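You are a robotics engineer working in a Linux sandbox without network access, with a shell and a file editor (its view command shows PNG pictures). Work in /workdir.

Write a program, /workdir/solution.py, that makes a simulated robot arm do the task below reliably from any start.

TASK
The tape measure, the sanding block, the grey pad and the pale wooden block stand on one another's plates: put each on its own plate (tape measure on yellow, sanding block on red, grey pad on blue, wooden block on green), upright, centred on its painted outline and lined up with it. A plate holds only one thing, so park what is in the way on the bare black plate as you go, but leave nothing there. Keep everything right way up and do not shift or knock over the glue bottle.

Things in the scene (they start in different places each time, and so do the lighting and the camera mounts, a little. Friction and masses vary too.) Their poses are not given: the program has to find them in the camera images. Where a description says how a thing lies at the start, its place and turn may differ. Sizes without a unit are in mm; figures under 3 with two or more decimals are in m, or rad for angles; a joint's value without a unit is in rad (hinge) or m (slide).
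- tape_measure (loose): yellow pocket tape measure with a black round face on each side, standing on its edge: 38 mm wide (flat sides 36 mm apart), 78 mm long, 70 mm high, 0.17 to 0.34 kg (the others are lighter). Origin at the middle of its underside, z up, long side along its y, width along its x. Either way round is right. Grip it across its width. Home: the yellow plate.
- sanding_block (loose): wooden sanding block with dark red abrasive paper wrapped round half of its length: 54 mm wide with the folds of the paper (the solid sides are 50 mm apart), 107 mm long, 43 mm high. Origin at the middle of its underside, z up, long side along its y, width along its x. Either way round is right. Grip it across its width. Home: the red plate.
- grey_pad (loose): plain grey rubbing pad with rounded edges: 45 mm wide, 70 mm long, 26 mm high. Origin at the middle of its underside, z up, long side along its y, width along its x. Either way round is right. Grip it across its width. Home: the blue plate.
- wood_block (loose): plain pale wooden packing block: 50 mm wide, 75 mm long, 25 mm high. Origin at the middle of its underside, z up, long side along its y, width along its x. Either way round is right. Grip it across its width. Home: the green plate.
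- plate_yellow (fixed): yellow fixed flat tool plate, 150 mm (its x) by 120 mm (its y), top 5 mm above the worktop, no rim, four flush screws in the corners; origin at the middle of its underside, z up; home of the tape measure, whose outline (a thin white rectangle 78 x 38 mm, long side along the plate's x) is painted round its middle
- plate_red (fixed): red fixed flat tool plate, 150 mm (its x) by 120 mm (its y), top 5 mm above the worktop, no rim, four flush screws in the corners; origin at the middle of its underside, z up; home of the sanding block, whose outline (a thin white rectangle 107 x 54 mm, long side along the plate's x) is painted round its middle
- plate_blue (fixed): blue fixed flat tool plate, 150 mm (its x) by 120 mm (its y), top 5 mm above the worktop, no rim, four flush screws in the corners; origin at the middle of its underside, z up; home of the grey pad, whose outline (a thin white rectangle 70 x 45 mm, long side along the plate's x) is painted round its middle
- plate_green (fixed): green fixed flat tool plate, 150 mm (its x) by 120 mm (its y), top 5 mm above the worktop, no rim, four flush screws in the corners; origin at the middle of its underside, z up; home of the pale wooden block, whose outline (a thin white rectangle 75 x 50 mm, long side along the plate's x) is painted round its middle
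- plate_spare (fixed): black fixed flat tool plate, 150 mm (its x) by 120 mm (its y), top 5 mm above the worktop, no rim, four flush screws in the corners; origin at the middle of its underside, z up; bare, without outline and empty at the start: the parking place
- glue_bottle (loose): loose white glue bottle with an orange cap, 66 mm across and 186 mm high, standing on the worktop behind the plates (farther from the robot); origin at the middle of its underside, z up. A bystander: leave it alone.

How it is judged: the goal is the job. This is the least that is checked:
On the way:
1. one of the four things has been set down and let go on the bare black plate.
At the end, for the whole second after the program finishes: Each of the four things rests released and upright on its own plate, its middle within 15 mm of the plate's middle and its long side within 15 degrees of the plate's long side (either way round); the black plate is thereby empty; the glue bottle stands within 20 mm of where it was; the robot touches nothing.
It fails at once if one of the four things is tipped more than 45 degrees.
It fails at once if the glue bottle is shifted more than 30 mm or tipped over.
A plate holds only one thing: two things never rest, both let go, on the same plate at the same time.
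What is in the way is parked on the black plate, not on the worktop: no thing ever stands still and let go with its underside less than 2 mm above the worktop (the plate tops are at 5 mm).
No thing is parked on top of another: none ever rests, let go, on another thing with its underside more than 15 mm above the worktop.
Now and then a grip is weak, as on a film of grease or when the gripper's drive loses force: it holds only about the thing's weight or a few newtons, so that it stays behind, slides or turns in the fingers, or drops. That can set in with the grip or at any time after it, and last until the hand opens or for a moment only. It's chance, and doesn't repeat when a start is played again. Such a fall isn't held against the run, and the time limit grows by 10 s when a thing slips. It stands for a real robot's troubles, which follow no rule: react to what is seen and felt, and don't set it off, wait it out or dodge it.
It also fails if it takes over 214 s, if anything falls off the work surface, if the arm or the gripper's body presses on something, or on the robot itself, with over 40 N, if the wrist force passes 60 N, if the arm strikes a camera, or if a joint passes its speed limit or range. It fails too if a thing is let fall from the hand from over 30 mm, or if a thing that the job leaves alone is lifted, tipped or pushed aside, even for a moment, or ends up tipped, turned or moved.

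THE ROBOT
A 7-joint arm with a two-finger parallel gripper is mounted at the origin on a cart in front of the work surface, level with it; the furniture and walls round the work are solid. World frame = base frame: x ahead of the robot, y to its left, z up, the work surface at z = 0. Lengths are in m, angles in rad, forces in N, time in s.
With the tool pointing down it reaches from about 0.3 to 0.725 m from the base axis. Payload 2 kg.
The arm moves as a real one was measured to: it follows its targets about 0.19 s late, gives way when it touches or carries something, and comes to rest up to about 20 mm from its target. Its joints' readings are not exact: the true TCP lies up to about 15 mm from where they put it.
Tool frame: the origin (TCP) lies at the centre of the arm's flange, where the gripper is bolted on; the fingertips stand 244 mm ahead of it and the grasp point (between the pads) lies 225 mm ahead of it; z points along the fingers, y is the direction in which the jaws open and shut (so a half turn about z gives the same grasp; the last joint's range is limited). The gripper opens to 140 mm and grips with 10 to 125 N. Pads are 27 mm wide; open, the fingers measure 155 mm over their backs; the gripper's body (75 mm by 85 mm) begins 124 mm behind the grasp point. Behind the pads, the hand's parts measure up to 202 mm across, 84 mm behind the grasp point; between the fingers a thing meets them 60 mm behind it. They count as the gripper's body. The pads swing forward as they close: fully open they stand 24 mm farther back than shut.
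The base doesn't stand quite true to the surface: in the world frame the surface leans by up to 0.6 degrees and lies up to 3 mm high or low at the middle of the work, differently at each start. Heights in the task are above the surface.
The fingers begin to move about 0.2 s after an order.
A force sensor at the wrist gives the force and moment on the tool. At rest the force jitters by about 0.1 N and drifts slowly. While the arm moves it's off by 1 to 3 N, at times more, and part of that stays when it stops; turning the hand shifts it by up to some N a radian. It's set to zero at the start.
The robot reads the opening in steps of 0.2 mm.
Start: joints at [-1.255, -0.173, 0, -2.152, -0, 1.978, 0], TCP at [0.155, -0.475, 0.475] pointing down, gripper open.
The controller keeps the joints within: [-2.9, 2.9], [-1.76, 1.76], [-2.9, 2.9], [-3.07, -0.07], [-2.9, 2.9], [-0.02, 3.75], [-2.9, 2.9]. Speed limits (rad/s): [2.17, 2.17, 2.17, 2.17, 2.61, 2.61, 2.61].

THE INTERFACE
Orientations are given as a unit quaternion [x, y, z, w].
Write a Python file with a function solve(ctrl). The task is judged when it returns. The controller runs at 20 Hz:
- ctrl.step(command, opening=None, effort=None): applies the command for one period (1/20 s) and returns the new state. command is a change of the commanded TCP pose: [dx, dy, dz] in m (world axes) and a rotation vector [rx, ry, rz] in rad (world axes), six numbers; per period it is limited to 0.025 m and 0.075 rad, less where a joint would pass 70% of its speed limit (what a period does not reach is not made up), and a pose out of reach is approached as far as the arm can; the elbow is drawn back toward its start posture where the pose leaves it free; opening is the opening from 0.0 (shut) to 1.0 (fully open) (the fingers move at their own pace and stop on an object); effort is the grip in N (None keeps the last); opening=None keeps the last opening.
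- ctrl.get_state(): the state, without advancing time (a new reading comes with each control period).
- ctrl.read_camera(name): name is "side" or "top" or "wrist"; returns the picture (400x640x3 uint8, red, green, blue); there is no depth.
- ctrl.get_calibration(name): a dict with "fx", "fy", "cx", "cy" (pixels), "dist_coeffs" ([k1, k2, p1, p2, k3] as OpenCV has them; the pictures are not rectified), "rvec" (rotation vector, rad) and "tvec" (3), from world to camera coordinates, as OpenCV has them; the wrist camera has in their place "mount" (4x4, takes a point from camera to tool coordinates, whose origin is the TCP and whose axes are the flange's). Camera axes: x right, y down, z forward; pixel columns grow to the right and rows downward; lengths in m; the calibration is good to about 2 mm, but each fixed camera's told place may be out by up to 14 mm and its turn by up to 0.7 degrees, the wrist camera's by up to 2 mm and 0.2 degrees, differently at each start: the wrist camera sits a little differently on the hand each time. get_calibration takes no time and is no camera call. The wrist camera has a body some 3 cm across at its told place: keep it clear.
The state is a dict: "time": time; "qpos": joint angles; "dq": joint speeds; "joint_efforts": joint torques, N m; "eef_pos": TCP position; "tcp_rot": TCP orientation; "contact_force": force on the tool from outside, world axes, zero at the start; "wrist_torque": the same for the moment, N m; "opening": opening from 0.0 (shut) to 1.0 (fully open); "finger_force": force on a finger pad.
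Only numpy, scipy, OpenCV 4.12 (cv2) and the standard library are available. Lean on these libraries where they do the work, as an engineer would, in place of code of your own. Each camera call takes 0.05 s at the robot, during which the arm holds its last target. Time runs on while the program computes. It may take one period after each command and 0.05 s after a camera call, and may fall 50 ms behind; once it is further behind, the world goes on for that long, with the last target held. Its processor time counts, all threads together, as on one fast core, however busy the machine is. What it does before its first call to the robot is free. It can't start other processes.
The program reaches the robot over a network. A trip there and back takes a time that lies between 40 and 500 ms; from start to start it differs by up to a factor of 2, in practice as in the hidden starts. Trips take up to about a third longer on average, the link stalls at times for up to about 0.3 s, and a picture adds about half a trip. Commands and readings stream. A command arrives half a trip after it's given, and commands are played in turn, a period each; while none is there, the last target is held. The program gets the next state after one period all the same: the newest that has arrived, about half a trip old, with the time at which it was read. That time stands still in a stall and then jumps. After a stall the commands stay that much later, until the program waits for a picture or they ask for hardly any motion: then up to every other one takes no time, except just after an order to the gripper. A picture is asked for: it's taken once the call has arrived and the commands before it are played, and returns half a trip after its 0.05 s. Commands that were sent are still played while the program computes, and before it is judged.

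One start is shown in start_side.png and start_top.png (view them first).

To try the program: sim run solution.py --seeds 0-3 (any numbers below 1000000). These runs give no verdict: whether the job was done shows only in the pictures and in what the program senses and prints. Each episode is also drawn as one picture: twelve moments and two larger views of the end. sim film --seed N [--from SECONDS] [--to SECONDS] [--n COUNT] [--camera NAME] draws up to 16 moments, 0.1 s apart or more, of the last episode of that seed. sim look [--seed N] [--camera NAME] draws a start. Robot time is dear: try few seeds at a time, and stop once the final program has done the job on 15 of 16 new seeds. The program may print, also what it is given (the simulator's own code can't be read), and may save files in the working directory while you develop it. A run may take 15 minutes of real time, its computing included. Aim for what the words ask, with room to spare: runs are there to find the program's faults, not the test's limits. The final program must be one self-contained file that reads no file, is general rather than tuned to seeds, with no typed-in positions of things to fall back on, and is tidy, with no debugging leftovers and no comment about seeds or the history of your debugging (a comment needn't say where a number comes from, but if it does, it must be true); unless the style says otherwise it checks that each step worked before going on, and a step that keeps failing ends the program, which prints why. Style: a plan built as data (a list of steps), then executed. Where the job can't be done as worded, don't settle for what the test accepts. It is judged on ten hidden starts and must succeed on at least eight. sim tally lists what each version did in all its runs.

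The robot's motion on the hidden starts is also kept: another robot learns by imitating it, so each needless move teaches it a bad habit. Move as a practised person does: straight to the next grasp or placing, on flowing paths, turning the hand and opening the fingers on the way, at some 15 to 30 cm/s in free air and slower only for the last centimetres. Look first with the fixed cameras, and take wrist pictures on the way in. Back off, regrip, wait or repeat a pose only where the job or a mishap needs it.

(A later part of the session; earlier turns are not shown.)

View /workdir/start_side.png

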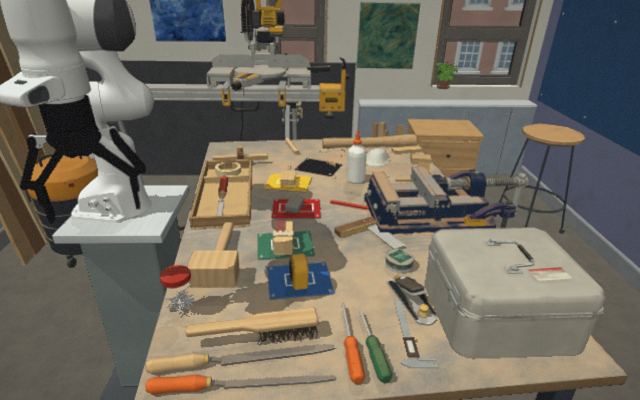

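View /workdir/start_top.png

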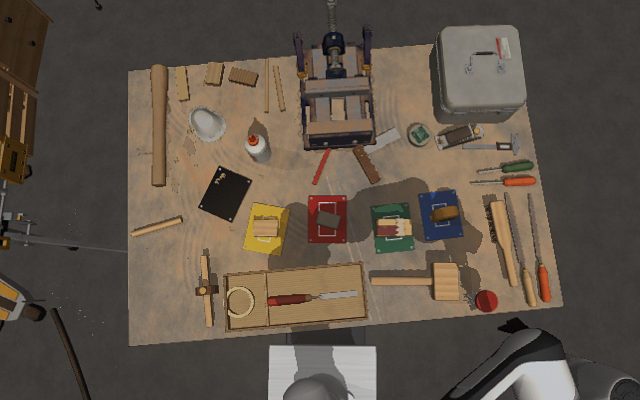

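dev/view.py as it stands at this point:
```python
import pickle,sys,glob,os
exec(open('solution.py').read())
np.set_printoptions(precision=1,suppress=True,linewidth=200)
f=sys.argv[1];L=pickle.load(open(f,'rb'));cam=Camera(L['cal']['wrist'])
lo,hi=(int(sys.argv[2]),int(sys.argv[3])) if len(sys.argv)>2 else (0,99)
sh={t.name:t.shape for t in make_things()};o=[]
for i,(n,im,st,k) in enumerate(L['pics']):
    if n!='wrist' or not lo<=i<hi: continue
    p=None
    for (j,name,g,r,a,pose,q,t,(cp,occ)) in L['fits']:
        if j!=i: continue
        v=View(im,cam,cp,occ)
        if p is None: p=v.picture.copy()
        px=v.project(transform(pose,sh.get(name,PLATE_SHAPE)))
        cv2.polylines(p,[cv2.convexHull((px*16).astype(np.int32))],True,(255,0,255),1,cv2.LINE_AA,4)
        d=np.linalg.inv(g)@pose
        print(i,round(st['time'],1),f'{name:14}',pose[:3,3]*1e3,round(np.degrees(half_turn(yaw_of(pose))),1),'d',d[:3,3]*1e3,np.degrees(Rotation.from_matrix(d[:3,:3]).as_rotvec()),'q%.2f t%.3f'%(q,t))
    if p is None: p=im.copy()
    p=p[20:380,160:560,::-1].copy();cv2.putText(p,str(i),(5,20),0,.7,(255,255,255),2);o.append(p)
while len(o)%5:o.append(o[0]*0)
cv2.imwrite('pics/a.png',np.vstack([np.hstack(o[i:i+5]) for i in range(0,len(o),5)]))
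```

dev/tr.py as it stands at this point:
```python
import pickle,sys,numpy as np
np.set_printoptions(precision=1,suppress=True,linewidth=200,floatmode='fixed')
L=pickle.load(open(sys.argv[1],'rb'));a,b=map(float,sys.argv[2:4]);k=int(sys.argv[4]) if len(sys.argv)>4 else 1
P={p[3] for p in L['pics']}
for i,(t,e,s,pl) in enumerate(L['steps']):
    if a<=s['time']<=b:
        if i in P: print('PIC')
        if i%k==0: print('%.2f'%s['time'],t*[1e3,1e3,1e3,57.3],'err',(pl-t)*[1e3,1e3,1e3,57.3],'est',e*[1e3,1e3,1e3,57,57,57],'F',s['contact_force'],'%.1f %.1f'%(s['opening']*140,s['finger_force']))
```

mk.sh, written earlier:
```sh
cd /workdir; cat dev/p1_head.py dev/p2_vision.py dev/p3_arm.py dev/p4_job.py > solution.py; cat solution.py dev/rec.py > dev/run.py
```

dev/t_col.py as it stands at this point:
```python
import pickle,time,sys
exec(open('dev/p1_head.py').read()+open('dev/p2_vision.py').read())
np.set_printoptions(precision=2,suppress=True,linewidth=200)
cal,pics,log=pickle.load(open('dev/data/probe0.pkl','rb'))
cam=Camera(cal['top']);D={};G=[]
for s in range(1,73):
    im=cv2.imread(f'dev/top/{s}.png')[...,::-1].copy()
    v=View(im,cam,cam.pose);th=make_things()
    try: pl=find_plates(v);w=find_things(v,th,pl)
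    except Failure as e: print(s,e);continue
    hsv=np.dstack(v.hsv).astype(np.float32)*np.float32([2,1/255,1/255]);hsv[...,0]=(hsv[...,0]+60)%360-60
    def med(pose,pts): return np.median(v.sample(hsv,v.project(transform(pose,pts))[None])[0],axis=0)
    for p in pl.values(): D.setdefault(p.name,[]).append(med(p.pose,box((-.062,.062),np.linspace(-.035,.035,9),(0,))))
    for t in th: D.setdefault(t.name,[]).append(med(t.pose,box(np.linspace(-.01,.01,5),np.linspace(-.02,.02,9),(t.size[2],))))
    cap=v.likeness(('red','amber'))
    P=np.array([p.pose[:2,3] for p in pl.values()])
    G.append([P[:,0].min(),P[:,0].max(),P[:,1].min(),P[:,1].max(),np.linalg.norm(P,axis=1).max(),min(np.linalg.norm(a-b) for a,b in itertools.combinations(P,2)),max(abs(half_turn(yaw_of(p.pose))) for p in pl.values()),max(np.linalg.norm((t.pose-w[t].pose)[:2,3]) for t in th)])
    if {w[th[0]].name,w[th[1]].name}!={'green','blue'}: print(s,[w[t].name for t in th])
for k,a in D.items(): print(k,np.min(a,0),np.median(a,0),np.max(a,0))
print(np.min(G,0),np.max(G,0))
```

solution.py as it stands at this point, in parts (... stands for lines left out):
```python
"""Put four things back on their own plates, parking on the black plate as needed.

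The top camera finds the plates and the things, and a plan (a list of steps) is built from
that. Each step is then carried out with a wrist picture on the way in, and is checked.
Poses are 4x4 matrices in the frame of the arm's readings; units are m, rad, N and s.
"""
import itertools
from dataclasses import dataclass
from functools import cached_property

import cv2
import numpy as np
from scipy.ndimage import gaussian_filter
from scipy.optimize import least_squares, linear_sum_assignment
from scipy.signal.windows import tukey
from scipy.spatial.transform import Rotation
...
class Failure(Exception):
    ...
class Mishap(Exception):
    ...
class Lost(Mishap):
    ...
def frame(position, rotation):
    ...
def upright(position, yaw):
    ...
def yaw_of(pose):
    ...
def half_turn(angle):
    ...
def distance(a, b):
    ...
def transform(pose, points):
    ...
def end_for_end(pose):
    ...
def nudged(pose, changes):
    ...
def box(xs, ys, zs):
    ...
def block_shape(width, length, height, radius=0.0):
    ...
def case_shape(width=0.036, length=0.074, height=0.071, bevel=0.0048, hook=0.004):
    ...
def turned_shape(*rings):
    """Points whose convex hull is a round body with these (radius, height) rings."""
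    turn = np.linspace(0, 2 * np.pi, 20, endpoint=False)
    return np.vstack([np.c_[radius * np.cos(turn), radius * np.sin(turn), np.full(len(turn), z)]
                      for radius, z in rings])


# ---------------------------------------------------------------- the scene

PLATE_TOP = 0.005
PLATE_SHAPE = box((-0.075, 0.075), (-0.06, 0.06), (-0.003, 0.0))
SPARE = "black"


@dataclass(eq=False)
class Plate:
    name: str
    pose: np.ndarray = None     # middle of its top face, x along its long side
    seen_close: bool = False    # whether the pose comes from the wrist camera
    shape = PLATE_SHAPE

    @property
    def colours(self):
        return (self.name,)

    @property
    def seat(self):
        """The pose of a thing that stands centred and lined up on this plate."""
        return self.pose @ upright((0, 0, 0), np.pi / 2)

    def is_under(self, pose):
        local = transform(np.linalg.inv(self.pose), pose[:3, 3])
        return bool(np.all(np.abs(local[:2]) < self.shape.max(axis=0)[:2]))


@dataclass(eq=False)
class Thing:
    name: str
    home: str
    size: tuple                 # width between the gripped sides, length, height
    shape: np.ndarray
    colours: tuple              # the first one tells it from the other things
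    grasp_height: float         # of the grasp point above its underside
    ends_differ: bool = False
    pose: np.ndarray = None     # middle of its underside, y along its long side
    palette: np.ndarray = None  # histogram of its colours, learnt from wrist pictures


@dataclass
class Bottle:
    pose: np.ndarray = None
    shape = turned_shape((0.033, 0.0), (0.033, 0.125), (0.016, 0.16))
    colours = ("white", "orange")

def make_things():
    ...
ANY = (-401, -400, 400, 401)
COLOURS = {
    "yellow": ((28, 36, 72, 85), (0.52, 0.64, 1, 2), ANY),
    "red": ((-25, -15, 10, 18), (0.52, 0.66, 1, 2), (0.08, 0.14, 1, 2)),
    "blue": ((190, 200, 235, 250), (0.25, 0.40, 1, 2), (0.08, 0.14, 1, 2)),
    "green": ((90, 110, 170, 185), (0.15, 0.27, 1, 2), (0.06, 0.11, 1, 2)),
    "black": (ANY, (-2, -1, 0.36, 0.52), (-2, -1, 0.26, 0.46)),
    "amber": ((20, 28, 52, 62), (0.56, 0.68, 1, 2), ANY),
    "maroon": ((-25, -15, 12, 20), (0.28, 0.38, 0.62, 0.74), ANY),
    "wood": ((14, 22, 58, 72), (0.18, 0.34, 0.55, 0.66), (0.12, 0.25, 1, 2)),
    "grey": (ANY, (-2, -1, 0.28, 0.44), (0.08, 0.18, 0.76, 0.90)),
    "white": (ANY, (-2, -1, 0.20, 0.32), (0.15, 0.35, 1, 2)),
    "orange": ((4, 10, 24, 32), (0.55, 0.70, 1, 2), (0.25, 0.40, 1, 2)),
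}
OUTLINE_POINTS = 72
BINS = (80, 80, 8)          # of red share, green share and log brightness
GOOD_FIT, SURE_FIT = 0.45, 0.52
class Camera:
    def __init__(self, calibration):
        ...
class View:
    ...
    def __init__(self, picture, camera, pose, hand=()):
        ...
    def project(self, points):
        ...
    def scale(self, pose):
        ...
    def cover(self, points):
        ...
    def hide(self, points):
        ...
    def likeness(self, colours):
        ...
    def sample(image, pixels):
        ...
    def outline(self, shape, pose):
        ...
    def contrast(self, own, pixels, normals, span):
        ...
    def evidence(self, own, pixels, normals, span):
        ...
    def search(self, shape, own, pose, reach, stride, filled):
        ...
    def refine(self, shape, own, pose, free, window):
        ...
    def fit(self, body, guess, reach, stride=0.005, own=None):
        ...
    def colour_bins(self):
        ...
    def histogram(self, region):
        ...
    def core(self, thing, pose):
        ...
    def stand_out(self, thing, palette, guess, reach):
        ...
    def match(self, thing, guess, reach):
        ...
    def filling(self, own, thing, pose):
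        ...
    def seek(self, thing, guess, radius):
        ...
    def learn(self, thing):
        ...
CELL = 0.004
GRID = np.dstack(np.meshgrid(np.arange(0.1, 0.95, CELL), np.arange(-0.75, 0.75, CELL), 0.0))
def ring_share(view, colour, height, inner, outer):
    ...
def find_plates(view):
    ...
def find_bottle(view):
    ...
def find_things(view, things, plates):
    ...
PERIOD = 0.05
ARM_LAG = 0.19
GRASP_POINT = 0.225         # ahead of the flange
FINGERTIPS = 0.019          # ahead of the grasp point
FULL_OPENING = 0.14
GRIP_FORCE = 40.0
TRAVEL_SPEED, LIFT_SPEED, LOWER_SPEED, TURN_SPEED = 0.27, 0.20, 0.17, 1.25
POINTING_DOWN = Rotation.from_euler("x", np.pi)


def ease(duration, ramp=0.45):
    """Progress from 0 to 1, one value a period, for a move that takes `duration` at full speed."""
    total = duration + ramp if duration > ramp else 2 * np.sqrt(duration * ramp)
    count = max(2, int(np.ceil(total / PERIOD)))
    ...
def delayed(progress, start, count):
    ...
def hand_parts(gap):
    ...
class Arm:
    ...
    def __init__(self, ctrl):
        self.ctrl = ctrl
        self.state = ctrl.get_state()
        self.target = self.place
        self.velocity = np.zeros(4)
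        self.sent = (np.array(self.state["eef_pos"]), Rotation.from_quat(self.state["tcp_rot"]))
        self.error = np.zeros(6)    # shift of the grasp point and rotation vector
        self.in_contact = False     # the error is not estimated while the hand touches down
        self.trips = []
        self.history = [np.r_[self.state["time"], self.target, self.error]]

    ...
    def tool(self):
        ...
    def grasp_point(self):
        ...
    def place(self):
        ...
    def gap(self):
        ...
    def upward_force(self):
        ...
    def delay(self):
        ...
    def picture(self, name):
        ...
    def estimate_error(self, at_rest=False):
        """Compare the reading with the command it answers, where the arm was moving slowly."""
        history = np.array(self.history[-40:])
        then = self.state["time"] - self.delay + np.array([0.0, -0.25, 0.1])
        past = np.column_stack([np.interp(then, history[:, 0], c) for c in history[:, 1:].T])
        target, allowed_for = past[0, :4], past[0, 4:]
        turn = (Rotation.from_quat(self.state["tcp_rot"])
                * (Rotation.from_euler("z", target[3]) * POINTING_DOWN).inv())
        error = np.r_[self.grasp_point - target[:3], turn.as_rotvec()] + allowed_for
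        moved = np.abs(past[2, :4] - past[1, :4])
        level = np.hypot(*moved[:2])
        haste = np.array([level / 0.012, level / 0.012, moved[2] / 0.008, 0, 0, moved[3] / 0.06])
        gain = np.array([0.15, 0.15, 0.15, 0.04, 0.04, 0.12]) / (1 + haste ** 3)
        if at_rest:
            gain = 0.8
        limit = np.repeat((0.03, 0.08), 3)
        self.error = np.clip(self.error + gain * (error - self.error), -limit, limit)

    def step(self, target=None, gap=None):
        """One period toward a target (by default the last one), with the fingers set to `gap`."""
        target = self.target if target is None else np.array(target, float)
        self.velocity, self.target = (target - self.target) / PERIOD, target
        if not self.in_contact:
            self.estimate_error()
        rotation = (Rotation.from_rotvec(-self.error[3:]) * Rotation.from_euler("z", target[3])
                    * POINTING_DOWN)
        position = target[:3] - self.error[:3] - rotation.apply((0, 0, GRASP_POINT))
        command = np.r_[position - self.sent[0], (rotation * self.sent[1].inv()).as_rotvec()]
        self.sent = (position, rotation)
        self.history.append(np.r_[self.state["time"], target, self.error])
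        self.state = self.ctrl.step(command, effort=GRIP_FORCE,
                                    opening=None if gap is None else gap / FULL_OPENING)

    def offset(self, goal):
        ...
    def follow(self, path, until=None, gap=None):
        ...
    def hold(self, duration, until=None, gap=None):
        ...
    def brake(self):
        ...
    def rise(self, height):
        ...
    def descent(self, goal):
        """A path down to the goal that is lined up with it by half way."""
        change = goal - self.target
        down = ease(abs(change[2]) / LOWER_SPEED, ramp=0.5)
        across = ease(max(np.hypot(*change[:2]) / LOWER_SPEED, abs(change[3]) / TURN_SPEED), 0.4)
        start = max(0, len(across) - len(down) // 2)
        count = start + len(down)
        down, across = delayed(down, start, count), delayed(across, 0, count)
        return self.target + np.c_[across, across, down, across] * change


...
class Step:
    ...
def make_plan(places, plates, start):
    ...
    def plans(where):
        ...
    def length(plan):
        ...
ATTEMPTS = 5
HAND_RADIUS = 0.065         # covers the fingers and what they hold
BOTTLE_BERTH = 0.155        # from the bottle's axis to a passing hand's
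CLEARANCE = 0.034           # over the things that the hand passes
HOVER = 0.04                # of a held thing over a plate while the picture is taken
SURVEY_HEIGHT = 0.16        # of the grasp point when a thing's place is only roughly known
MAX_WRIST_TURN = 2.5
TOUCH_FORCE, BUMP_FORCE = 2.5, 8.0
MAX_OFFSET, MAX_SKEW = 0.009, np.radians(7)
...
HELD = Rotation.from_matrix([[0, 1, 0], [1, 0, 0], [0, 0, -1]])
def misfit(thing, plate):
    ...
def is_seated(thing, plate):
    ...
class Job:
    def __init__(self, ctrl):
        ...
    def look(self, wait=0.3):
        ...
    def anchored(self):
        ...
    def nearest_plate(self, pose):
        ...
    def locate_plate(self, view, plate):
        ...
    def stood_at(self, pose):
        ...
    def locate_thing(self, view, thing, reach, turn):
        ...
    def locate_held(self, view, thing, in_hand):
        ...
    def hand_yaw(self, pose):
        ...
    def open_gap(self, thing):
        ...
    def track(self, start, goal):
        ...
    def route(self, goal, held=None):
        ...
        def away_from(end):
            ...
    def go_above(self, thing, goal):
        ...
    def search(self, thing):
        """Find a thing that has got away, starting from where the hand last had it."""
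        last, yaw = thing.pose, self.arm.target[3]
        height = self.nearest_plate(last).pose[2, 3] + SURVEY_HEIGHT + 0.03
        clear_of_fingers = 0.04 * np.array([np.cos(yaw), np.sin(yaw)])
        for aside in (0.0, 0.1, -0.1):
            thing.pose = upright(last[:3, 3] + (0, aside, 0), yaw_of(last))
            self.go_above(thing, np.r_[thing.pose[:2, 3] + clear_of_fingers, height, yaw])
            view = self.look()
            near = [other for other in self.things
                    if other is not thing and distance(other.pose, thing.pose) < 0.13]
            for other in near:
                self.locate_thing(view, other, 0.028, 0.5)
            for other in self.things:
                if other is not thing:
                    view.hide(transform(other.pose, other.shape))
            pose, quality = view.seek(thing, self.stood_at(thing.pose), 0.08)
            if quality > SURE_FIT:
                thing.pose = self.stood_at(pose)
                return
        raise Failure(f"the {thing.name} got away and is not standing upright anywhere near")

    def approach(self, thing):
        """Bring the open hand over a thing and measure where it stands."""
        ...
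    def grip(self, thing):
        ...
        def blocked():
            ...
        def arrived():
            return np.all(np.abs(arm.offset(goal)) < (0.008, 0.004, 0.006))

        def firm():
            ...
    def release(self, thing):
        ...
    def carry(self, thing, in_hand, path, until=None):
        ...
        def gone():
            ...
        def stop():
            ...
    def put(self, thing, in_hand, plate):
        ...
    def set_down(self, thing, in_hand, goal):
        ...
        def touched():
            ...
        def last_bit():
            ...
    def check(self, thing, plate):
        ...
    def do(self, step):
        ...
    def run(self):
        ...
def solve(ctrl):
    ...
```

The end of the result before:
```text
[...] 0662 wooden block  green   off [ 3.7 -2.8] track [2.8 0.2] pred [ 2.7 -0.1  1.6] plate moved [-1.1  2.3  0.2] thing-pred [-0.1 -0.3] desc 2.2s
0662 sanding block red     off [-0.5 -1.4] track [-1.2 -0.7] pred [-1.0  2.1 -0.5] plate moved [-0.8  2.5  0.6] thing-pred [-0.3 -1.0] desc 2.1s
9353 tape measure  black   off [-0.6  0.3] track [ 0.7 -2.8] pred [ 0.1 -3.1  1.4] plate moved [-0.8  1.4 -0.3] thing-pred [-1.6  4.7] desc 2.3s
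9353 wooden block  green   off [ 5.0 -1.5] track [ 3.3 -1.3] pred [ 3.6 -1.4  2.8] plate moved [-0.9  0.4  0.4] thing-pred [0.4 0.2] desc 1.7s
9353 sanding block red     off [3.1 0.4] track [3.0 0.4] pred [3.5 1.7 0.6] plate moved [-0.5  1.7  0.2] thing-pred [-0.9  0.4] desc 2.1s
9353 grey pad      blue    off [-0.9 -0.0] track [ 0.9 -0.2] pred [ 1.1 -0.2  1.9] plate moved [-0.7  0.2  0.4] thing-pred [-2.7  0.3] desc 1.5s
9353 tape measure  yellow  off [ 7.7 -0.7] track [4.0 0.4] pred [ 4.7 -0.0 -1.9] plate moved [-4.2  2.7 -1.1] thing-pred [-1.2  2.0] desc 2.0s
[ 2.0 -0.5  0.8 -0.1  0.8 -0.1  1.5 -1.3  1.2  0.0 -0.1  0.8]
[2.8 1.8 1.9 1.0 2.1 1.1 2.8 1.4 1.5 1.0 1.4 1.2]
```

```bash
cd /workdir; f=dev/data/r2210662_9.pkl; python3 dev/view.py $f 9 17 | cut -c1-130; python3 dev/tr.py $f 42.5 50.2 2
```

View /workdir/pics/a.png

View /workdir/pics/film_14_60.png

```text
9 31.1 black          [ 549.1 -374.7   11.2] -13.6 d [-0.1  0.7  0.7] [0.  0.  0.2] q1.00 t0.016
9 31.1 tape measure   [ 553.2 -374.1   11.2] 77.0 d [-0.5 -0.1  0. ] [ 0.   0.  -0.5] q0.92 t0.008
10 37.0 tape measure   [619.2 353.1  48. ] -76.9 d [0.8 1.6 0. ] [ 0. -0. -0.] q0.97 t0.004
10 37.0 yellow         [623.8 346.8  15.2] 12.6 d [-0.7 -4.7  1.5] [ 0.   0.  -0.2] q1.00 t0.016
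11 39.5 yellow         [620.2 351.3  14.3] 12.9 d [-2.5  5.1 -0.9] [0.  0.  0.3] q1.00 t0.016
11 39.5 tape measure   [623.9 349.2  14.3] -76.5 d [-2.5 -3.1  0. ] [0.  0.  1.7] q0.84 t0.008
12 42.0 green          [631.4 161.6  10.9] 1.1 d [  2.5 -13.1  -2.7] [ 0.   0.  -1.3] q0.86 t0.016
12 42.0 sanding block  [634.8 161.6  10.9] -3.4 d [-3.  -3.4  0. ] [ 0.   0.  -0.2] q0.82 t0.004
13 47.7 sanding block  [ 553.  -369.1   45.7] 78.4 d [-1.3  1.1  0. ] [ 0. -0.  0.] q0.83 t0.004
13 47.7 sanding block  [ 552.8 -369.5   48.2] 78.4 d [-0.9  1.   2.5] [0.8 0.  0. ] q0.94 t0.064
13 47.7 black          [ 552.1 -371.8   10.3] -13.8 d [ 2.3  3.6 -0.9] [ 0.   0.  -0.2] q1.00 t0.016
14 50.0 black          [ 548.3 -374.2   10.4] -13.5 d [-3.2 -3.2  0.1] [0.  0.  0.2] q0.87 t0.028
14 50.0 sanding block  [ 555.2 -372.9   10.4] 77.2 d [-2.5  5.7  0. ] [0.  0.  1.1] q0.64 t0.012
15 52.7 red            [553.6 -11.9  10.8] 12.8 d [-0.  -0.7  0.7] [ 0.   0.  -1.5] q1.00 t0.020
15 52.7 wooden block   [556.  -16.7  10.8] 7.7 d [-1.3  0.2  0. ] [ 0.   0.  -1.4] q1.00 t0.009
16 56.6 wooden block   [630.7 163.   47.7] 89.1 d [1.5 1.3 0. ] [ 0.  0. -0.] q1.00 t0.008
16 56.6 green          [630.7 162.3  11. ] 1.2 d [-0.7  0.7  0.1] [0.  0.  0.1] q1.00 t0.020
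42.54 [634.8 161.6  75.3  86.6] err [ 0.5 15.4 32.8  0.2] est [ 3.2 -0.9 -6.8 -0.6  0.8 -1.0] F [-2.7  3.2  0.8] 72.0 0.0
42.65 [634.8 161.6  60.7  86.6] err [ 0.1 10.4 42.4  0.3] est [ 3.2 -0.7 -7.0 -0.6  0.8 -1.0] F [-1.7  2.4  0.6] 72.0 0.0
42.75 [634.8 161.6  49.3  86.6] err [-1.5  4.7 45.5  0.2] est [ 3.2 -0.3 -7.0 -0.6  0.8 -0.9] F [-1.7  1.5  1.1] 72.0 0.0
42.84 [634.8 161.6  43.0  86.6] err [-3.7  1.3 42.0  0.2] est [ 3.0 -0.1 -6.9 -0.6  0.8 -0.9] F [-1.4  1.5  0.1] 72.0 0.0
42.94 [634.8 161.6  41.0  86.6] err [-5.8  0.0 31.0  0.2] est [ 2.1 -0.1 -6.9 -0.6  0.8 -0.9] F [-2.4  2.8 -0.2] 72.0 0.0
43.05 [634.8 161.6  40.9  86.6] err [-7.2 -0.4 17.3  0.1] est [ 0.7 -0.3 -6.9 -0.6  0.8 -0.8] F [-2.3  2.2 -0.7] 72.0 0.0
43.15 [634.8 161.6  40.9  86.6] err [-7.6 -0.7  8.1  0.1] est [-0.6 -0.4 -6.9 -0.6  0.8 -0.8] F [-1.9  2.4 -0.5] 72.0 0.0
43.25 [634.8 161.6  40.9  86.6] err [-7.3 -1.3  3.8  0.1] est [-1.7 -0.6 -6.9 -0.6  0.8 -0.8] F [-1.5  2.3 -0.4] 72.0 0.0
43.34 [634.8 161.6  40.9  86.6] err [-7.1 -1.7  3.1  0.0] est [-2.7 -0.8 -6.7 -0.6  0.8 -0.8] F [-1.9  2.2  0.4] 72.0 0.0
43.45 [634.8 161.6  40.9  86.6] err [-6.6 -2.0  3.2  0.0] est [-3.6 -1.2 -6.1 -0.6  0.8 -0.8] F [-1.7  2.5 -0.1] 72.0 0.0
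43.55 [634.8 161.6  40.9  86.6] err [-6.4 -2.1  3.3  0.0] est [-4.6 -1.5 -5.4 -0.6  0.8 -0.8] F [-1.8  2.4  0.0] 72.0 0.0
43.65 [634.8 161.6  40.9  86.6] err [-6.0 -2.0  3.5 -0.0] est [-5.5 -1.8 -4.9 -0.6  0.8 -0.8] F [-1.8  2.5  0.1] 72.0 0.0
43.75 [634.8 161.6  40.9  86.6] err [-5.6 -1.8  3.8 -0.0] est [-6.4 -2.1 -4.4 -0.5  0.8 -0.8] F [-1.9  2.1  0.1] 72.0 0.0
43.85 [634.8 161.6  40.9  86.6] err [-5.2 -1.5  4.2 -0.0] est [-7.1 -2.3 -3.8 -0.5  0.8 -0.8] F [-1.9  2.4  0.2] 72.0 0.0
43.93 [634.8 161.6  40.9  86.6] err [-4.7 -1.2  4.3 -0.0] est [-7.8 -2.5 -3.1 -0.5  0.8 -0.8] F [-2.0  2.2 -0.2] 72.0 0.0
44.05 [634.8 161.6  40.9  86.6] err [-3.8 -0.9  3.9 -0.0] est [-8.4 -2.6 -2.5 -0.5  0.8 -0.8] F [-1.6  2.5 -0.3] 72.0 0.0
44.14 [634.8 161.6  40.9  86.6] err [-3.2 -0.7  3.3 -0.0] est [-8.4 -2.6 -2.5 -0.5  0.8 -0.8] F [-1.6  2.4 -0.5] 72.0 0.0
44.25 [634.8 161.6  40.9  86.6] err [-2.4 -0.6  2.5 -0.0] est [-8.4 -2.6 -2.5 -0.5  0.8 -0.8] F [-1.6  2.7 -0.3] 72.0 0.0
44.34 [634.8 161.6  40.9  86.6] err [-1.9 -0.5  1.8 -0.0] est [-8.4 -2.6 -2.5 -0.5  0.8 -0.8] F [-1.5  2.6 -0.1] 72.0 0.0
44.45 [634.8 161.6  40.9  86.6] err [-1.5 -0.4  1.3 -0.0] est [-8.4 -2.6 -2.5 -0.5  0.8 -0.8] F [-1.5  2.3 -0.4] 55.9 0.0
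44.53 [634.8 161.6  41.1  86.6] err [ 0.6  0.2  2.6 -0.0] est [-8.4 -2.6 -2.1 -0.5  0.8 -0.8] F [-0.7  2.5 -0.5] 48.3 42.1
44.65 [634.8 161.6  43.9  86.6] err [ 0.3  0.2 -1.3 -0.0] est [-8.3 -2.6 -1.5 -0.5  0.8 -0.8] F [-3.9  1.9  6.3] 48.3 43.0
44.73 [634.8 161.4  52.5  86.6] err [ 0.5  0.5 -9.9  0.0] est [-8.2 -2.5 -1.3 -0.5  0.8 -0.8] F [-1.6  2.5  0.1] 48.3 42.2
44.85 [634.2 158.0  66.5  86.0] err [  1.1   3.9 -23.9   0.7] est [-8.1 -2.5 -1.1 -0.5  0.8 -0.8] F [-2.3  2.4  0.2] 48.3 42.3
44.93 [632.5 147.1  81.7  83.9] err [  3.0  14.8 -39.0   2.7] est [-8.0 -2.4 -1.0 -0.5  0.7 -0.8] F [-2.0  2.4 -1.9] 48.3 42.1
45.05 [629.4 127.7  93.4  80.3] err [  8.7  34.5 -48.4   6.2] est [-7.8 -2.3 -1.1 -0.5  0.7 -0.8] F [-2.0  2.7 -2.6] 48.3 42.1
45.15 [625.4 102.7  98.9  75.6] err [ 16.2  57.5 -47.5  10.4] est [-6.7 -2.2 -1.2 -0.4  0.7 -0.9] F [-1.5  3.5 -3.0] 48.3 42.1
45.23 [621.2  76.6  99.9  70.8] err [ 22.0  77.3 -39.2  14.4] est [-6.0 -2.1 -1.2 -0.4  0.6 -0.9] F [-2.3  3.7 -2.6] 48.3 42.1
45.35 [617.0  50.4  99.9  65.9] err [ 28.6  85.1 -22.7  16.5] est [-5.9 -2.1 -1.2 -0.4  0.6 -0.9] F [-1.0  4.6 -1.3] 48.3 42.1
45.44 [612.8  24.2  99.9  61.0] err [ 33.1  89.6 -12.2  17.8] est [-5.8 -2.1 -1.3 -0.4  0.5 -0.8] F [-0.9  3.8 -0.8] 48.3 42.1
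45.55 [608.7  -1.9  99.9  56.1] err [33.7 84.8 -6.4 17.8] est [-5.8 -2.1 -1.3 -0.4  0.4 -0.8] F [-0.8  2.8 -1.5] 48.3 42.1
45.65 [604.5 -28.1  99.9  51.2] err [31.4 81.0 -6.1 17.8] est [-5.8 -2.1 -1.8 -0.4  0.3 -0.8] F [-1.5  2.3 -1.6] 48.3 42.1
45.75 [600.3 -54.3  99.9  46.3] err [28.4 78.5 -7.4 17.8] est [-5.8 -2.1 -3.2 -0.4  0.3 -0.8] F [-1.5  2.5 -1.8] 48.3 42.1
45.84 [596.1 -80.4  99.9  41.4] err [26.5 79.9 -8.4 18.2] est [-5.8 -2.1 -4.8 -0.4  0.3 -0.8] F [-1.1  1.8 -1.2] 48.3 42.1
45.95 [ 591.9 -106.6   99.9   36.5] err [24.5 77.8 -8.5 17.9] est [-5.8 -2.1 -6.2 -0.4  0.3 -0.8] F [-0.1  2.6 -2.0] 48.3 42.1
46.04 [ 587.7 -132.7   99.9   31.7] err [24.3 80.1 -7.4 18.3] est [-5.7 -2.1 -7.3 -0.4  0.4 -0.8] F [-0.8  2.4 -2.8] 48.3 42.1
46.15 [ 583.6 -158.9   99.9   26.8] err [23.6 78.0 -5.4 17.9] est [-5.7 -2.1 -8.1 -0.4  0.4 -0.8] F [-0.2  3.1 -2.0] 48.3 42.1
46.24 [ 579.4 -185.1   99.9   21.9] err [23.8 79.9 -3.6 18.3] est [-5.7 -2.1 -8.5 -0.4  0.4 -0.8] F [-1.3  3.0 -1.1] 48.3 42.1
46.35 [ 575.2 -211.2   99.9   17.0] err [22.8 77.4 -2.0 17.9] est [-5.7 -2.1 -8.7 -0.5  0.4 -0.8] F [-0.3  2.3 -1.8] 48.3 42.1
46.45 [ 571.0 -237.4   99.9   12.1] err [21.0 77.7 -1.4 17.8] est [-5.7 -2.1 -8.8 -0.5  0.4 -0.8] F [ 0.2  2.7 -0.7] 48.3 42.1
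46.54 [ 566.8 -263.5   99.9    7.2] err [18.7 80.6 -0.8 18.2] est [-5.7 -2.1 -8.9 -0.5  0.4 -0.8] F [ 0.1  3.4 -1.6] 48.3 42.1
46.64 [ 562.6 -289.7   99.9    2.3] err [15.5 82.0  0.2 18.2] est [-5.7 -2.1 -8.9 -0.5  0.4 -0.8] F [-0.2  2.4 -1.9] 48.3 42.1
46.75 [ 558.5 -315.9   99.9   -2.6] err [13.0 81.3  2.6 17.8] est [-5.7 -2.1 -8.7 -0.5  0.4 -0.8] F [ 0.0  2.4 -2.1] 48.3 42.1
46.85 [ 554.5 -340.9   98.5   -7.2] err [12.0 81.1  6.0 17.6] est [-5.7 -2.2 -7.8 -0.5  0.4 -0.8] F [ 0.1  2.0 -1.5] 48.3 42.1
46.95 [ 551.4 -360.3   92.6  -10.9] err [10.3 75.3 13.1 16.3] est [-5.7 -2.2 -6.7 -0.5  0.3 -0.8] F [ 0.1  2.0 -2.0] 48.3 42.1
47.05 [ 549.6 -371.2   85.0  -12.9] err [ 7.3 60.9 20.6 13.5] est [-5.7 -2.2 -5.7 -0.5  0.2 -0.8] F [ 0.3  1.8 -1.6] 48.3 42.1
47.14 [ 549.1 -374.5   81.4  -13.5] err [ 4.0 42.0 22.4  9.9] est [-5.7 -2.2 -5.0 -0.5  0.2 -0.8] F [ 0.2  1.3 -0.3] 48.3 42.1
47.24 [ 549.1 -374.7   81.2  -13.6] err [ 0.5 21.2 17.5  6.3] est [-5.7 -2.2 -4.8 -0.5  0.1 -0.8] F [ 0.1  0.0 -0.7] 48.3 42.1
47.33 [ 549.1 -374.7   81.2  -13.6] err [-2.9  7.7 10.0  4.1] est [-5.7 -2.2 -4.7 -0.6  0.1 -0.8] F [ 0.0 -0.1 -1.6] 48.3 42.1
47.44 [ 549.1 -374.7   81.2  -13.6] err [-5.0  0.3  1.4  2.7] est [-5.7 -2.2 -4.7 -0.6  0.0 -0.7] F [ 0.2 -0.2 -2.1] 48.3 42.1
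PIC
47.88 [ 549.3 -374.5   81.1  -13.6] err [ 4.4  4.7 -2.2  1.9] est [-3.8  1.6 -7.5 -0.5 -0.2  0.9] F [ 0.5  1.5 -1.5] 48.3 42.1
47.98 [ 550.5 -373.0   78.9  -13.7] err [3.0 2.6 0.2 2.0] est [-3.1  1.9 -7.4 -0.5 -0.2  1.0] F [ 0.5  1.6 -1.5] 48.3 42.1
48.08 [ 550.7 -372.8   72.5  -13.8] err [2.5 1.8 6.7 1.7] est [-2.6  1.9 -7.2 -0.5 -0.3  1.0] F [ 0.5  1.4 -2.1] 48.3 42.1
48.18 [ 550.7 -372.8   63.4  -13.8] err [ 2.2  0.9 16.6  0.7] est [-2.1  2.2 -7.4 -0.4 -0.3  1.1] F [ 0.3  1.3 -1.2] 48.3 43.2
48.27 [ 550.7 -372.8   55.4  -13.8] err [ 2.3  1.3 24.1  0.3] est [-1.6  2.7 -7.6 -0.4 -0.4  1.1] F [ 0.3  1.5 -1.0] 49.2 16.0
48.38 [ 550.7 -372.8   51.1  -13.8] err [ 1.4  2.6 24.6  0.1] est [-1.3  3.0 -7.6 -0.4 -0.4  1.1] F [ 0.7  1.6 -1.0] 49.2 13.9
48.48 [ 550.7 -372.8   50.4  -13.8] err [-0.5  3.9 19.5 -0.1] est [-1.4  3.5 -7.6 -0.3 -0.4  1.1] F [ 0.6  2.0 -0.9] 47.7 47.7
48.58 [ 550.7 -372.8   49.2  -13.8] err [-2.7  4.6 12.4 -0.1] est [-2.0  4.3 -7.5 -0.2 -0.4  1.1] F [ 0.2  1.5 -2.1] 47.7 47.7
48.68 [ 550.7 -372.8   48.0  -13.8] err [-3.7  4.2  7.9 -0.1] est [-2.7  5.1 -7.5 -0.2 -0.4  1.1] F [-2.7  4.3 10.5] 47.7 49.2
48.78 [ 550.7 -372.8   46.8  -13.8] err [-2.6  3.3  9.9 -0.1] est [-3.3  5.6 -7.4 -0.1 -0.3  1.0] F [ 0.4  1.8 -0.8] 47.7 47.8
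48.88 [ 550.7 -372.8   45.6  -13.8] err [-2.3  2.9 10.8 -0.1] est [-3.5  5.9 -6.8 -0.0 -0.3  1.0] F [0.0 2.1 1.9] 47.7 48.1
48.98 [ 550.7 -372.8   44.4  -13.8] err [-1.9  2.3 11.9 -0.1] est [-3.7  6.2 -5.4  0.1 -0.2  1.0] F [-0.3  2.2  2.1] 47.7 48.1
49.08 [ 550.7 -372.8   41.4  -13.8] err [-1.3  1.7 14.7 -0.1] est [-3.9  6.5 -3.9  0.1 -0.2  1.0] F [-0.2  2.5  2.4] 47.7 48.2
49.17 [ 550.7 -372.8   38.4  -13.8] err [-0.8  1.2 17.6 -0.1] est [-3.9  6.5 -3.9  0.1 -0.2  1.0] F [-0.4  2.2  2.8] 47.7 48.2
49.27 [ 550.7 -372.8   35.4  -13.8] err [-0.1  0.6 20.3 -0.1] est [-3.9  6.5 -3.9  0.1 -0.2  1.0] F [-0.9  2.5  4.9] 47.7 48.4
49.37 [ 550.7 -372.8   32.4  -13.8] err [ 0.8 -0.2 23.0 -0.1] est [-3.9  6.5 -3.9  0.1 -0.2  1.0] F [-1.0  2.6  6.3] 47.7 48.5
49.48 [ 550.7 -372.8   53.3  -13.8] err [ 1.6 -0.8  1.7 -0.1] est [-3.9  6.5 -3.9  0.1 -0.2  1.0] F [-1.5  3.0  7.9] 47.7 48.6
49.58 [ 550.7 -372.8   53.3  -13.8] err [ 2.3 -1.4  1.5 -0.1] est [-3.9  6.5 -3.9  0.1 -0.2  1.0] F [-1.8  2.9  9.2] 47.7 48.8
49.68 [ 550.7 -372.8   53.3  -13.8] err [ 3.1 -2.1  2.3 -0.1] est [-3.9  6.5 -3.9  0.1 -0.2  1.0] F [ 0.5  1.2 -0.4] 47.7 47.9
49.78 [ 550.7 -372.8   53.3  -13.8] err [ 2.9 -2.0  2.0 -0.1] est [-3.9  6.5 -3.9  0.1 -0.2  1.0] F [ 0.4  1.3 -0.3] 63.8 0.0
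PIC
50.17 [ 550.7 -372.8   54.4  -13.8] err [ 2.5 -2.0  0.3 -0.1] est [-3.1  5.9 -3.5  0.2 -0.2  1.0] F [ 0.2  1.7 -0.4] 82.1 0.0
```

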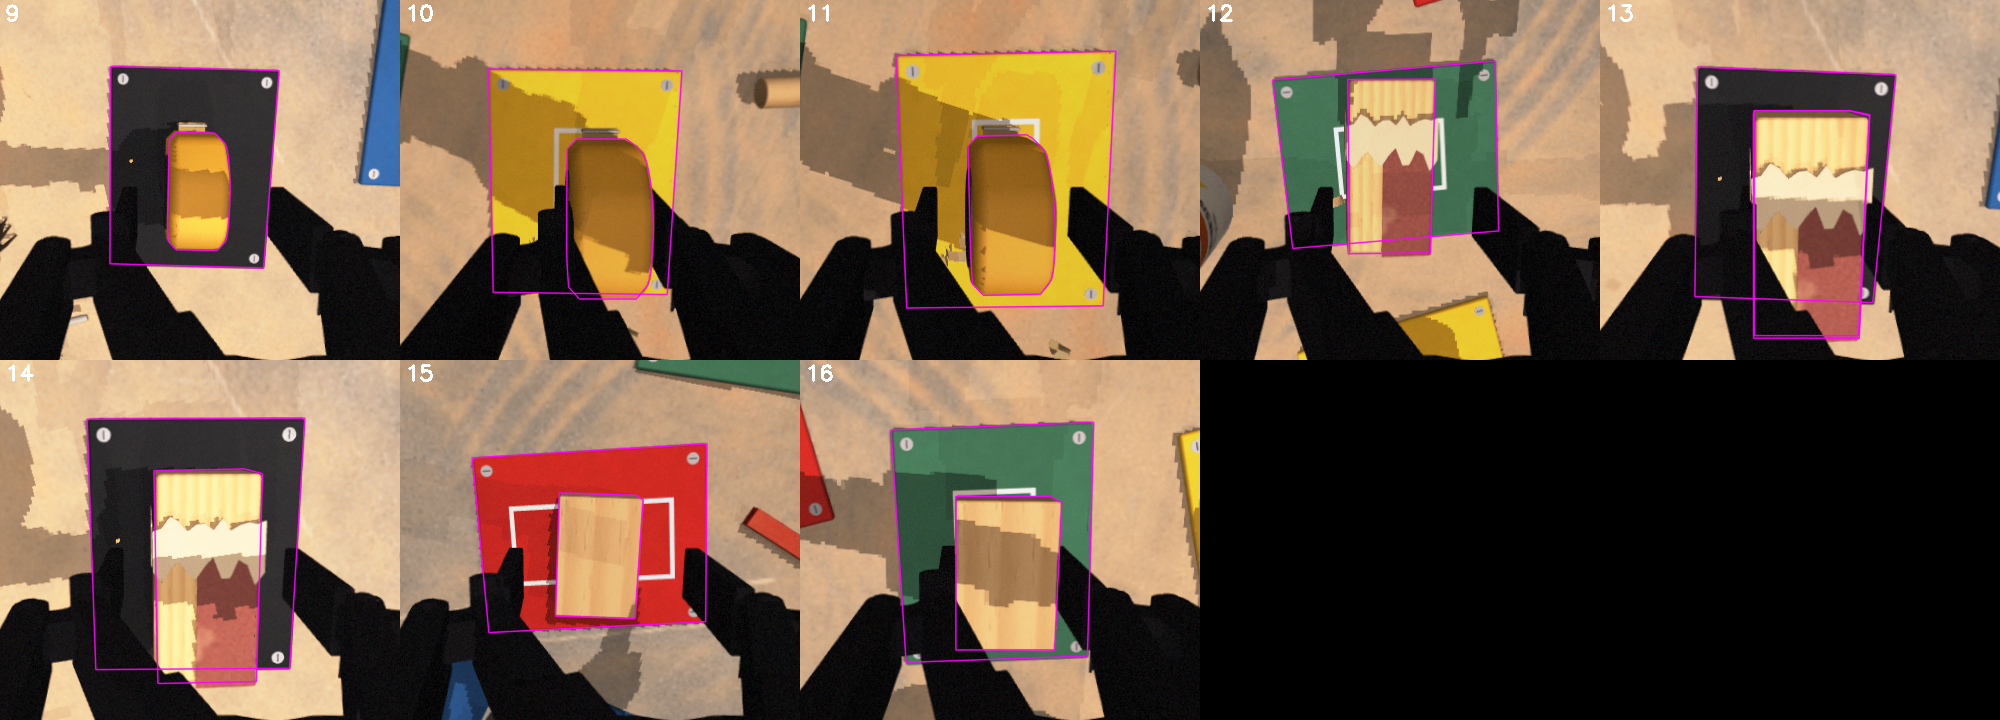

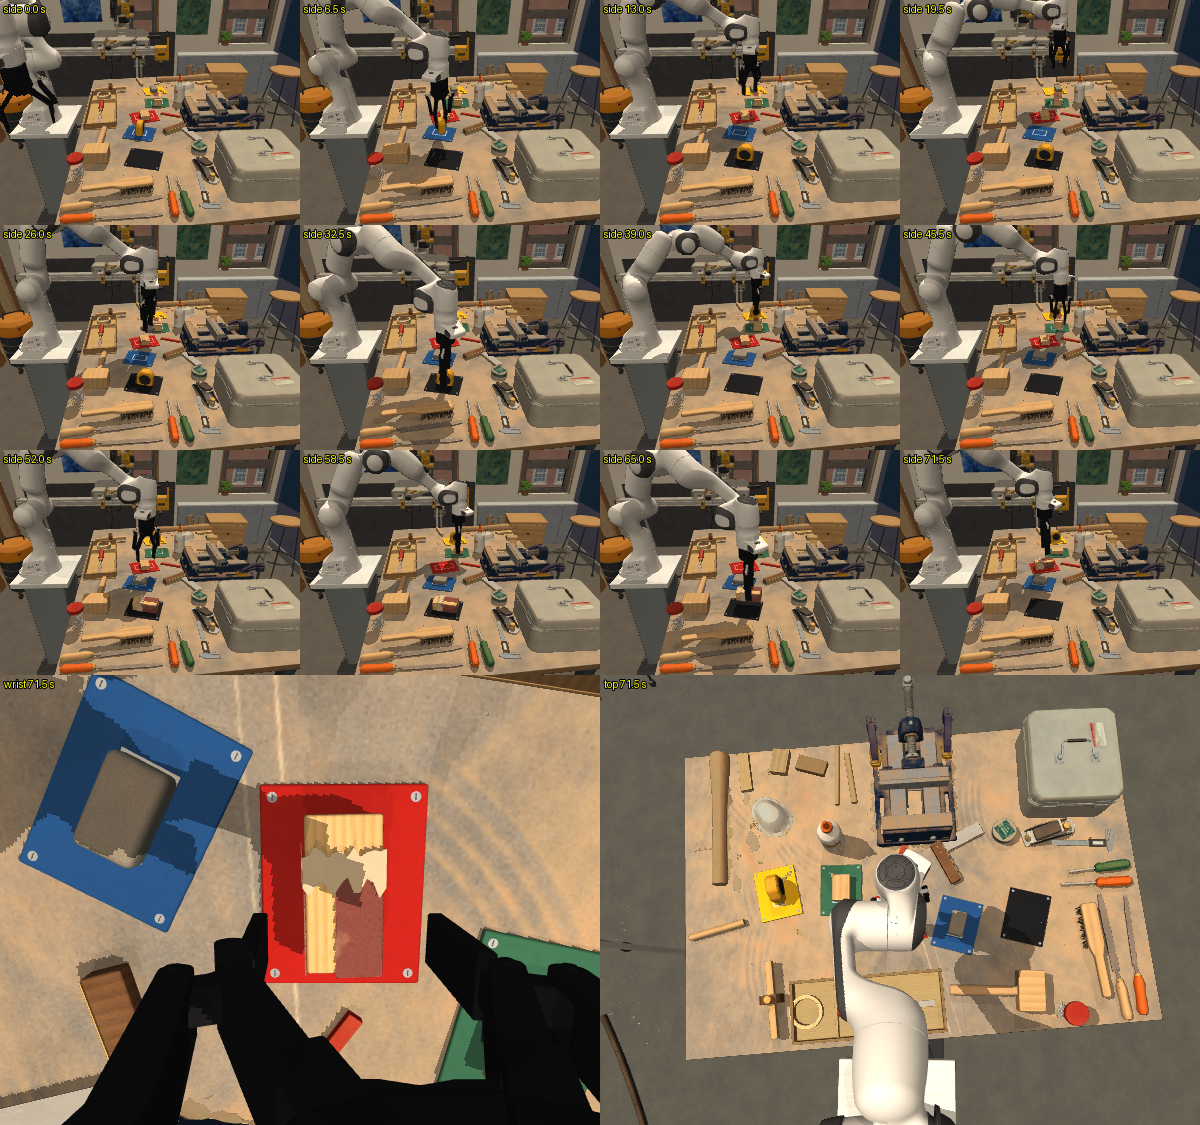

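```bash
cd /workdir; cat > dev/sag.py <<'E'
import pickle,sys,numpy as np
np.set_printoptions(precision=1,suppress=True,linewidth=200,floatmode='fixed')
A=[]
for f in sys.argv[1:]:
    L=pickle.load(open(f,'rb'));S=L['steps'];P=[p[3] for p in L['pics'][1:]]
    for a,b in zip(P,P[1:]):
        if S[a+12][0][2]>S[a][0][2]-.012 or np.linalg.norm(S[a+12][0][:2]-S[a][0][:2])>.03: continue
        e=[i for i in range(a+10,b) if abs(S[i][2]['opening']-S[a][2]['opening'])>.05]
        if not e: continue
        e=e[0]-2;u=S[a][0][:2]/np.linalg.norm(S[a][0][:2]);M=np.array([[u[0],u[1],0],[-u[1],u[0],0],[0,0,1]])
        d=S[e][3][:3]-S[e][0][:3]+S[e-8][1][:3];pick=S[a][2]['finger_force']<5
        A.append([pick,*(M@S[a][1][:3]*1e3),*(M@d*1e3),np.linalg.norm(S[a][0][:2])*1e3,(e-a)/2])
    B=np.array(A[-9:]);print(f[-10:],B[:,4])
A=np.array(A)
for k in(1,0):
    B=A[A[:,0]==k];print('pick' if k else 'place',len(B),'mean',B.mean(0),'std',B.std(0),'diff rms',np.sqrt(((B[:,4:7]-B[:,1:4])**2).mean(0)))
    for i in range(3): c=np.polyfit(B[:,1+i],B[:,4+i],1);print(i,c.round(2).tolist(),(B[:,4+i]-np.polyval(c,B[:,1+i])).std())
E
python3 dev/sag.py dev/old/r2200[57]* dev/data/r*
```

```text
0516_9.pkl [-9.7 -3.4 -7.9 -5.6 -7.7 -5.4 -2.4 -4.1]
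0578_9.pkl [-5.4 -2.4 -4.1 -0.4 -5.7 -3.4 -2.3 -9.6 -1.5]
0589_9.pkl [-3.1 -6.5 -3.6 -8.8 -5.8 -4.1 -6.0 -5.6 -2.2]
0731_9.pkl [-8.7 -6.7 -2.4 -9.9 -2.7 -9.1 -4.2 -1.6 -6.9]
8988_9.pkl [ -9.9  -2.7  -9.1  -4.2  -1.6  -6.9  -2.5  -5.0 -10.4]
9353_9.pkl [-4.5 -6.2 -4.8 -5.9 -4.9 -4.0 -2.6 -2.4 -6.7]
9564_9.pkl [-10.9  -1.7  -8.5  -4.4  -3.0  -1.4  -8.9  -6.2  -1.0]
0394_9.pkl [-8.0 -9.6 -5.5 -2.8 -9.1 -6.4 -5.6 -0.9 -4.2]
0662_9.pkl [ -2.2  -1.8  -7.3 -10.2  -3.1  -6.1  -6.3  -6.4  -6.0]
pick 59 mean [  1.0  -2.5   0.4  -3.7  -5.4   0.1  -2.4 593.0  14.8] std [ 0.0  3.2  2.6  1.3  2.9  2.5  1.2 68.8  3.0] diff rms [5.9 2.1 2.4]
0 [-0.4, -6.4] 2.6352527528070526
1 [0.65, -0.17] 1.894904986705035
2 [-0.25, -3.31] 1.1825266472772877
place 36 mean [  0.0  -2.1  -0.1  -6.9  -5.5  -0.3  -2.7 597.4  19.7] std [ 0.0  3.5  1.9  2.3  2.5  2.3  2.0 70.9  3.1] diff rms [5.8 2.2 4.5]
0 [-0.19, -5.85] 2.3593681142532192
1 [0.6, -0.26] 2.012382184380033
2 [0.63, 1.61] 1.3819688830798047
```

```bash
cd /workdir; python3 - <<'E'
s=open('dev/p1_head.py').read()
s=s.replace("from dataclasses import dataclass\n","from collections import deque\nfrom dataclasses import dataclass, replace\n")
s=s.replace('''learnt from wrist pictures
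''','''learnt from wrist pictures

    def tipped(self):
        """Copies of it as it would lie on either side or either end."""
        for axis, angle in itertools.product("xy", (np.pi / 2, -np.pi / 2)):
            shape = Rotation.from_euler(axis, angle).apply(self.shape)
            low, high = shape.min(axis=0), shape.max(axis=0)
            yield replace(self, shape=shape - np.r_[(low + high)[:2] / 2, low[2]])
''')
open('dev/p1_head.py','w').write(s)
s=open('dev/p3_arm.py').read()
s=s.replace('''self.history = [np.r_[self.state["time"], self.target, self.error]]''','''self.history = deque([np.r_[self.state["time"], self.target, self.error]], maxlen=40)''').replace("np.array(self.history[-40:])","np.array(self.history)")
s=s.replace('''POINTING_DOWN =''','''SAG = 0.0055                # how far toward its base the arm tends to end a descent
POINTING_DOWN =''')
s=s.replace('''    def step(self''','''    def expect_error(self, shift):
        """Allow for a level change of the error before the readings show it."""
        self.error[:2] += shift
        for entry in self.history:
            entry[5:7] += shift

    def step(self''')
s=s.replace('''        return self.target + np.c_[across, across, down, across] * change
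''','''        path = self.target + np.c_[across, across, down, across] * change
        inward = -goal[:2] / np.linalg.norm(goal[:2])
        sag = (SAG - self.error[:2] @ inward) * inward * min(1.0, abs(change[2]) / 0.02)
        for target, share in zip(path, np.diff(down, prepend=0)):
            self.expect_error(share * sag)
            yield target
''')
open('dev/p3_arm.py','w').write(s)
s=open('dev/p4_job.py').read()
s=s.replace("(0.008, 0.004, 0.006)","(0.008, 0.005, 0.007)")
s=s.replace('''                thing.pose = self.stood_at(pose)
                return
''','''                thing.pose = self.stood_at(pose)
                if any(view.match(lying, thing.pose, (0.028, 0.028, 0, 0, 0, 0.12))[1] > quality + 0.15
                       for lying in thing.tipped()):
                    raise Failure(f"the {thing.name} has fallen over")
                return
''')
open('dev/p4_job.py','w').write(s)
E
sh dev/mk.sh; cat > dev/t_tip.py <<'E'
import pickle,sys
exec(open('solution.py').read())
for f in sys.argv[1:]:
    L=pickle.load(open(f,'rb'));cam=Camera(L['cal']['wrist']);T={t.name:t for t in make_things()};seen=set()
    for (j,n,g,r,a,pose,q,t,(cp,occ)) in L['fits']:
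        if j==0 or n not in T or (j,n) in seen: continue
        seen.add((j,n));th=T[n];v=View(L['pics'][j][1],cam,cp,occ)
        if r[0]==.016: th.pose=pose;v.learn(th)
        if r[0]==.08:
            p,q=v.seek(th,g,.08);print(f[-10:],j,n,round(q,2),[round(float(v.match(l,p,(.028,.028,0,0,0,.12))[1]),2) for l in th.tipped()])
E
OMP_NUM_THREADS=1 python3 dev/t_tip.py dev/data/r* dev/old/r2200731*
```

```text
8988_9.pkl 2 wooden block 1.0 [0.44, 0.44, 0.49, 0.49]
8988_9.pkl 7 tape measure 0.62 [0.64, 0.68, 0.93, 0.68]
8988_9.pkl 9 tape measure 0.61 [0.61, 0.62, 0.93, 0.67]
8988_9.pkl 11 tape measure 0.61 [0.62, 0.64, 0.94, 0.67]
8988_9.pkl 13 tape measure 0.53 [0.62, 0.57, 0.93, 0.68]
9353_9.pkl 2 tape measure 0.46 [0.74, 0.71, 0.5, 0.49]
9353_9.pkl 3 tape measure 0.43 [0.55, 0.48, 0.43, 0.41]
9353_9.pkl 4 tape measure 0.96 [0.96, 0.93, 0.44, 0.4]
9353_9.pkl 9 wooden block 1.0 [0.5, 0.5, 0.51, 0.51]
9353_9.pkl 14 sanding block 0.81 [0.4, 0.4, 0.71, 0.71]
9353_9.pkl 19 grey pad 0.97 [0.47, 0.47, 0.6, 0.6]
9564_9.pkl 2 sanding block 0.41 [0.21, 0.21, 0.39, 0.39]
9564_9.pkl 3 sanding block 0.92 [0.38, 0.38, 0.7, 0.7]
9564_9.pkl 8 wooden block 0.99 [0.47, 0.47, 0.51, 0.51]
9564_9.pkl 16 tape measure 0.99 [1.0, 1.0, 0.49, 0.54]
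9564_9.pkl 21 grey pad 0.96 [0.49, 0.49, 0.6, 0.6]
0394_9.pkl 5 grey pad 1.0 [0.47, 0.47, 0.53, 0.53]
0662_9.pkl 5 grey pad 0.99 [0.44, 0.44, 0.5, 0.5]
0731_9.pkl 5 sanding block 0.89 [0.49, 0.49, 0.53, 0.53]
```

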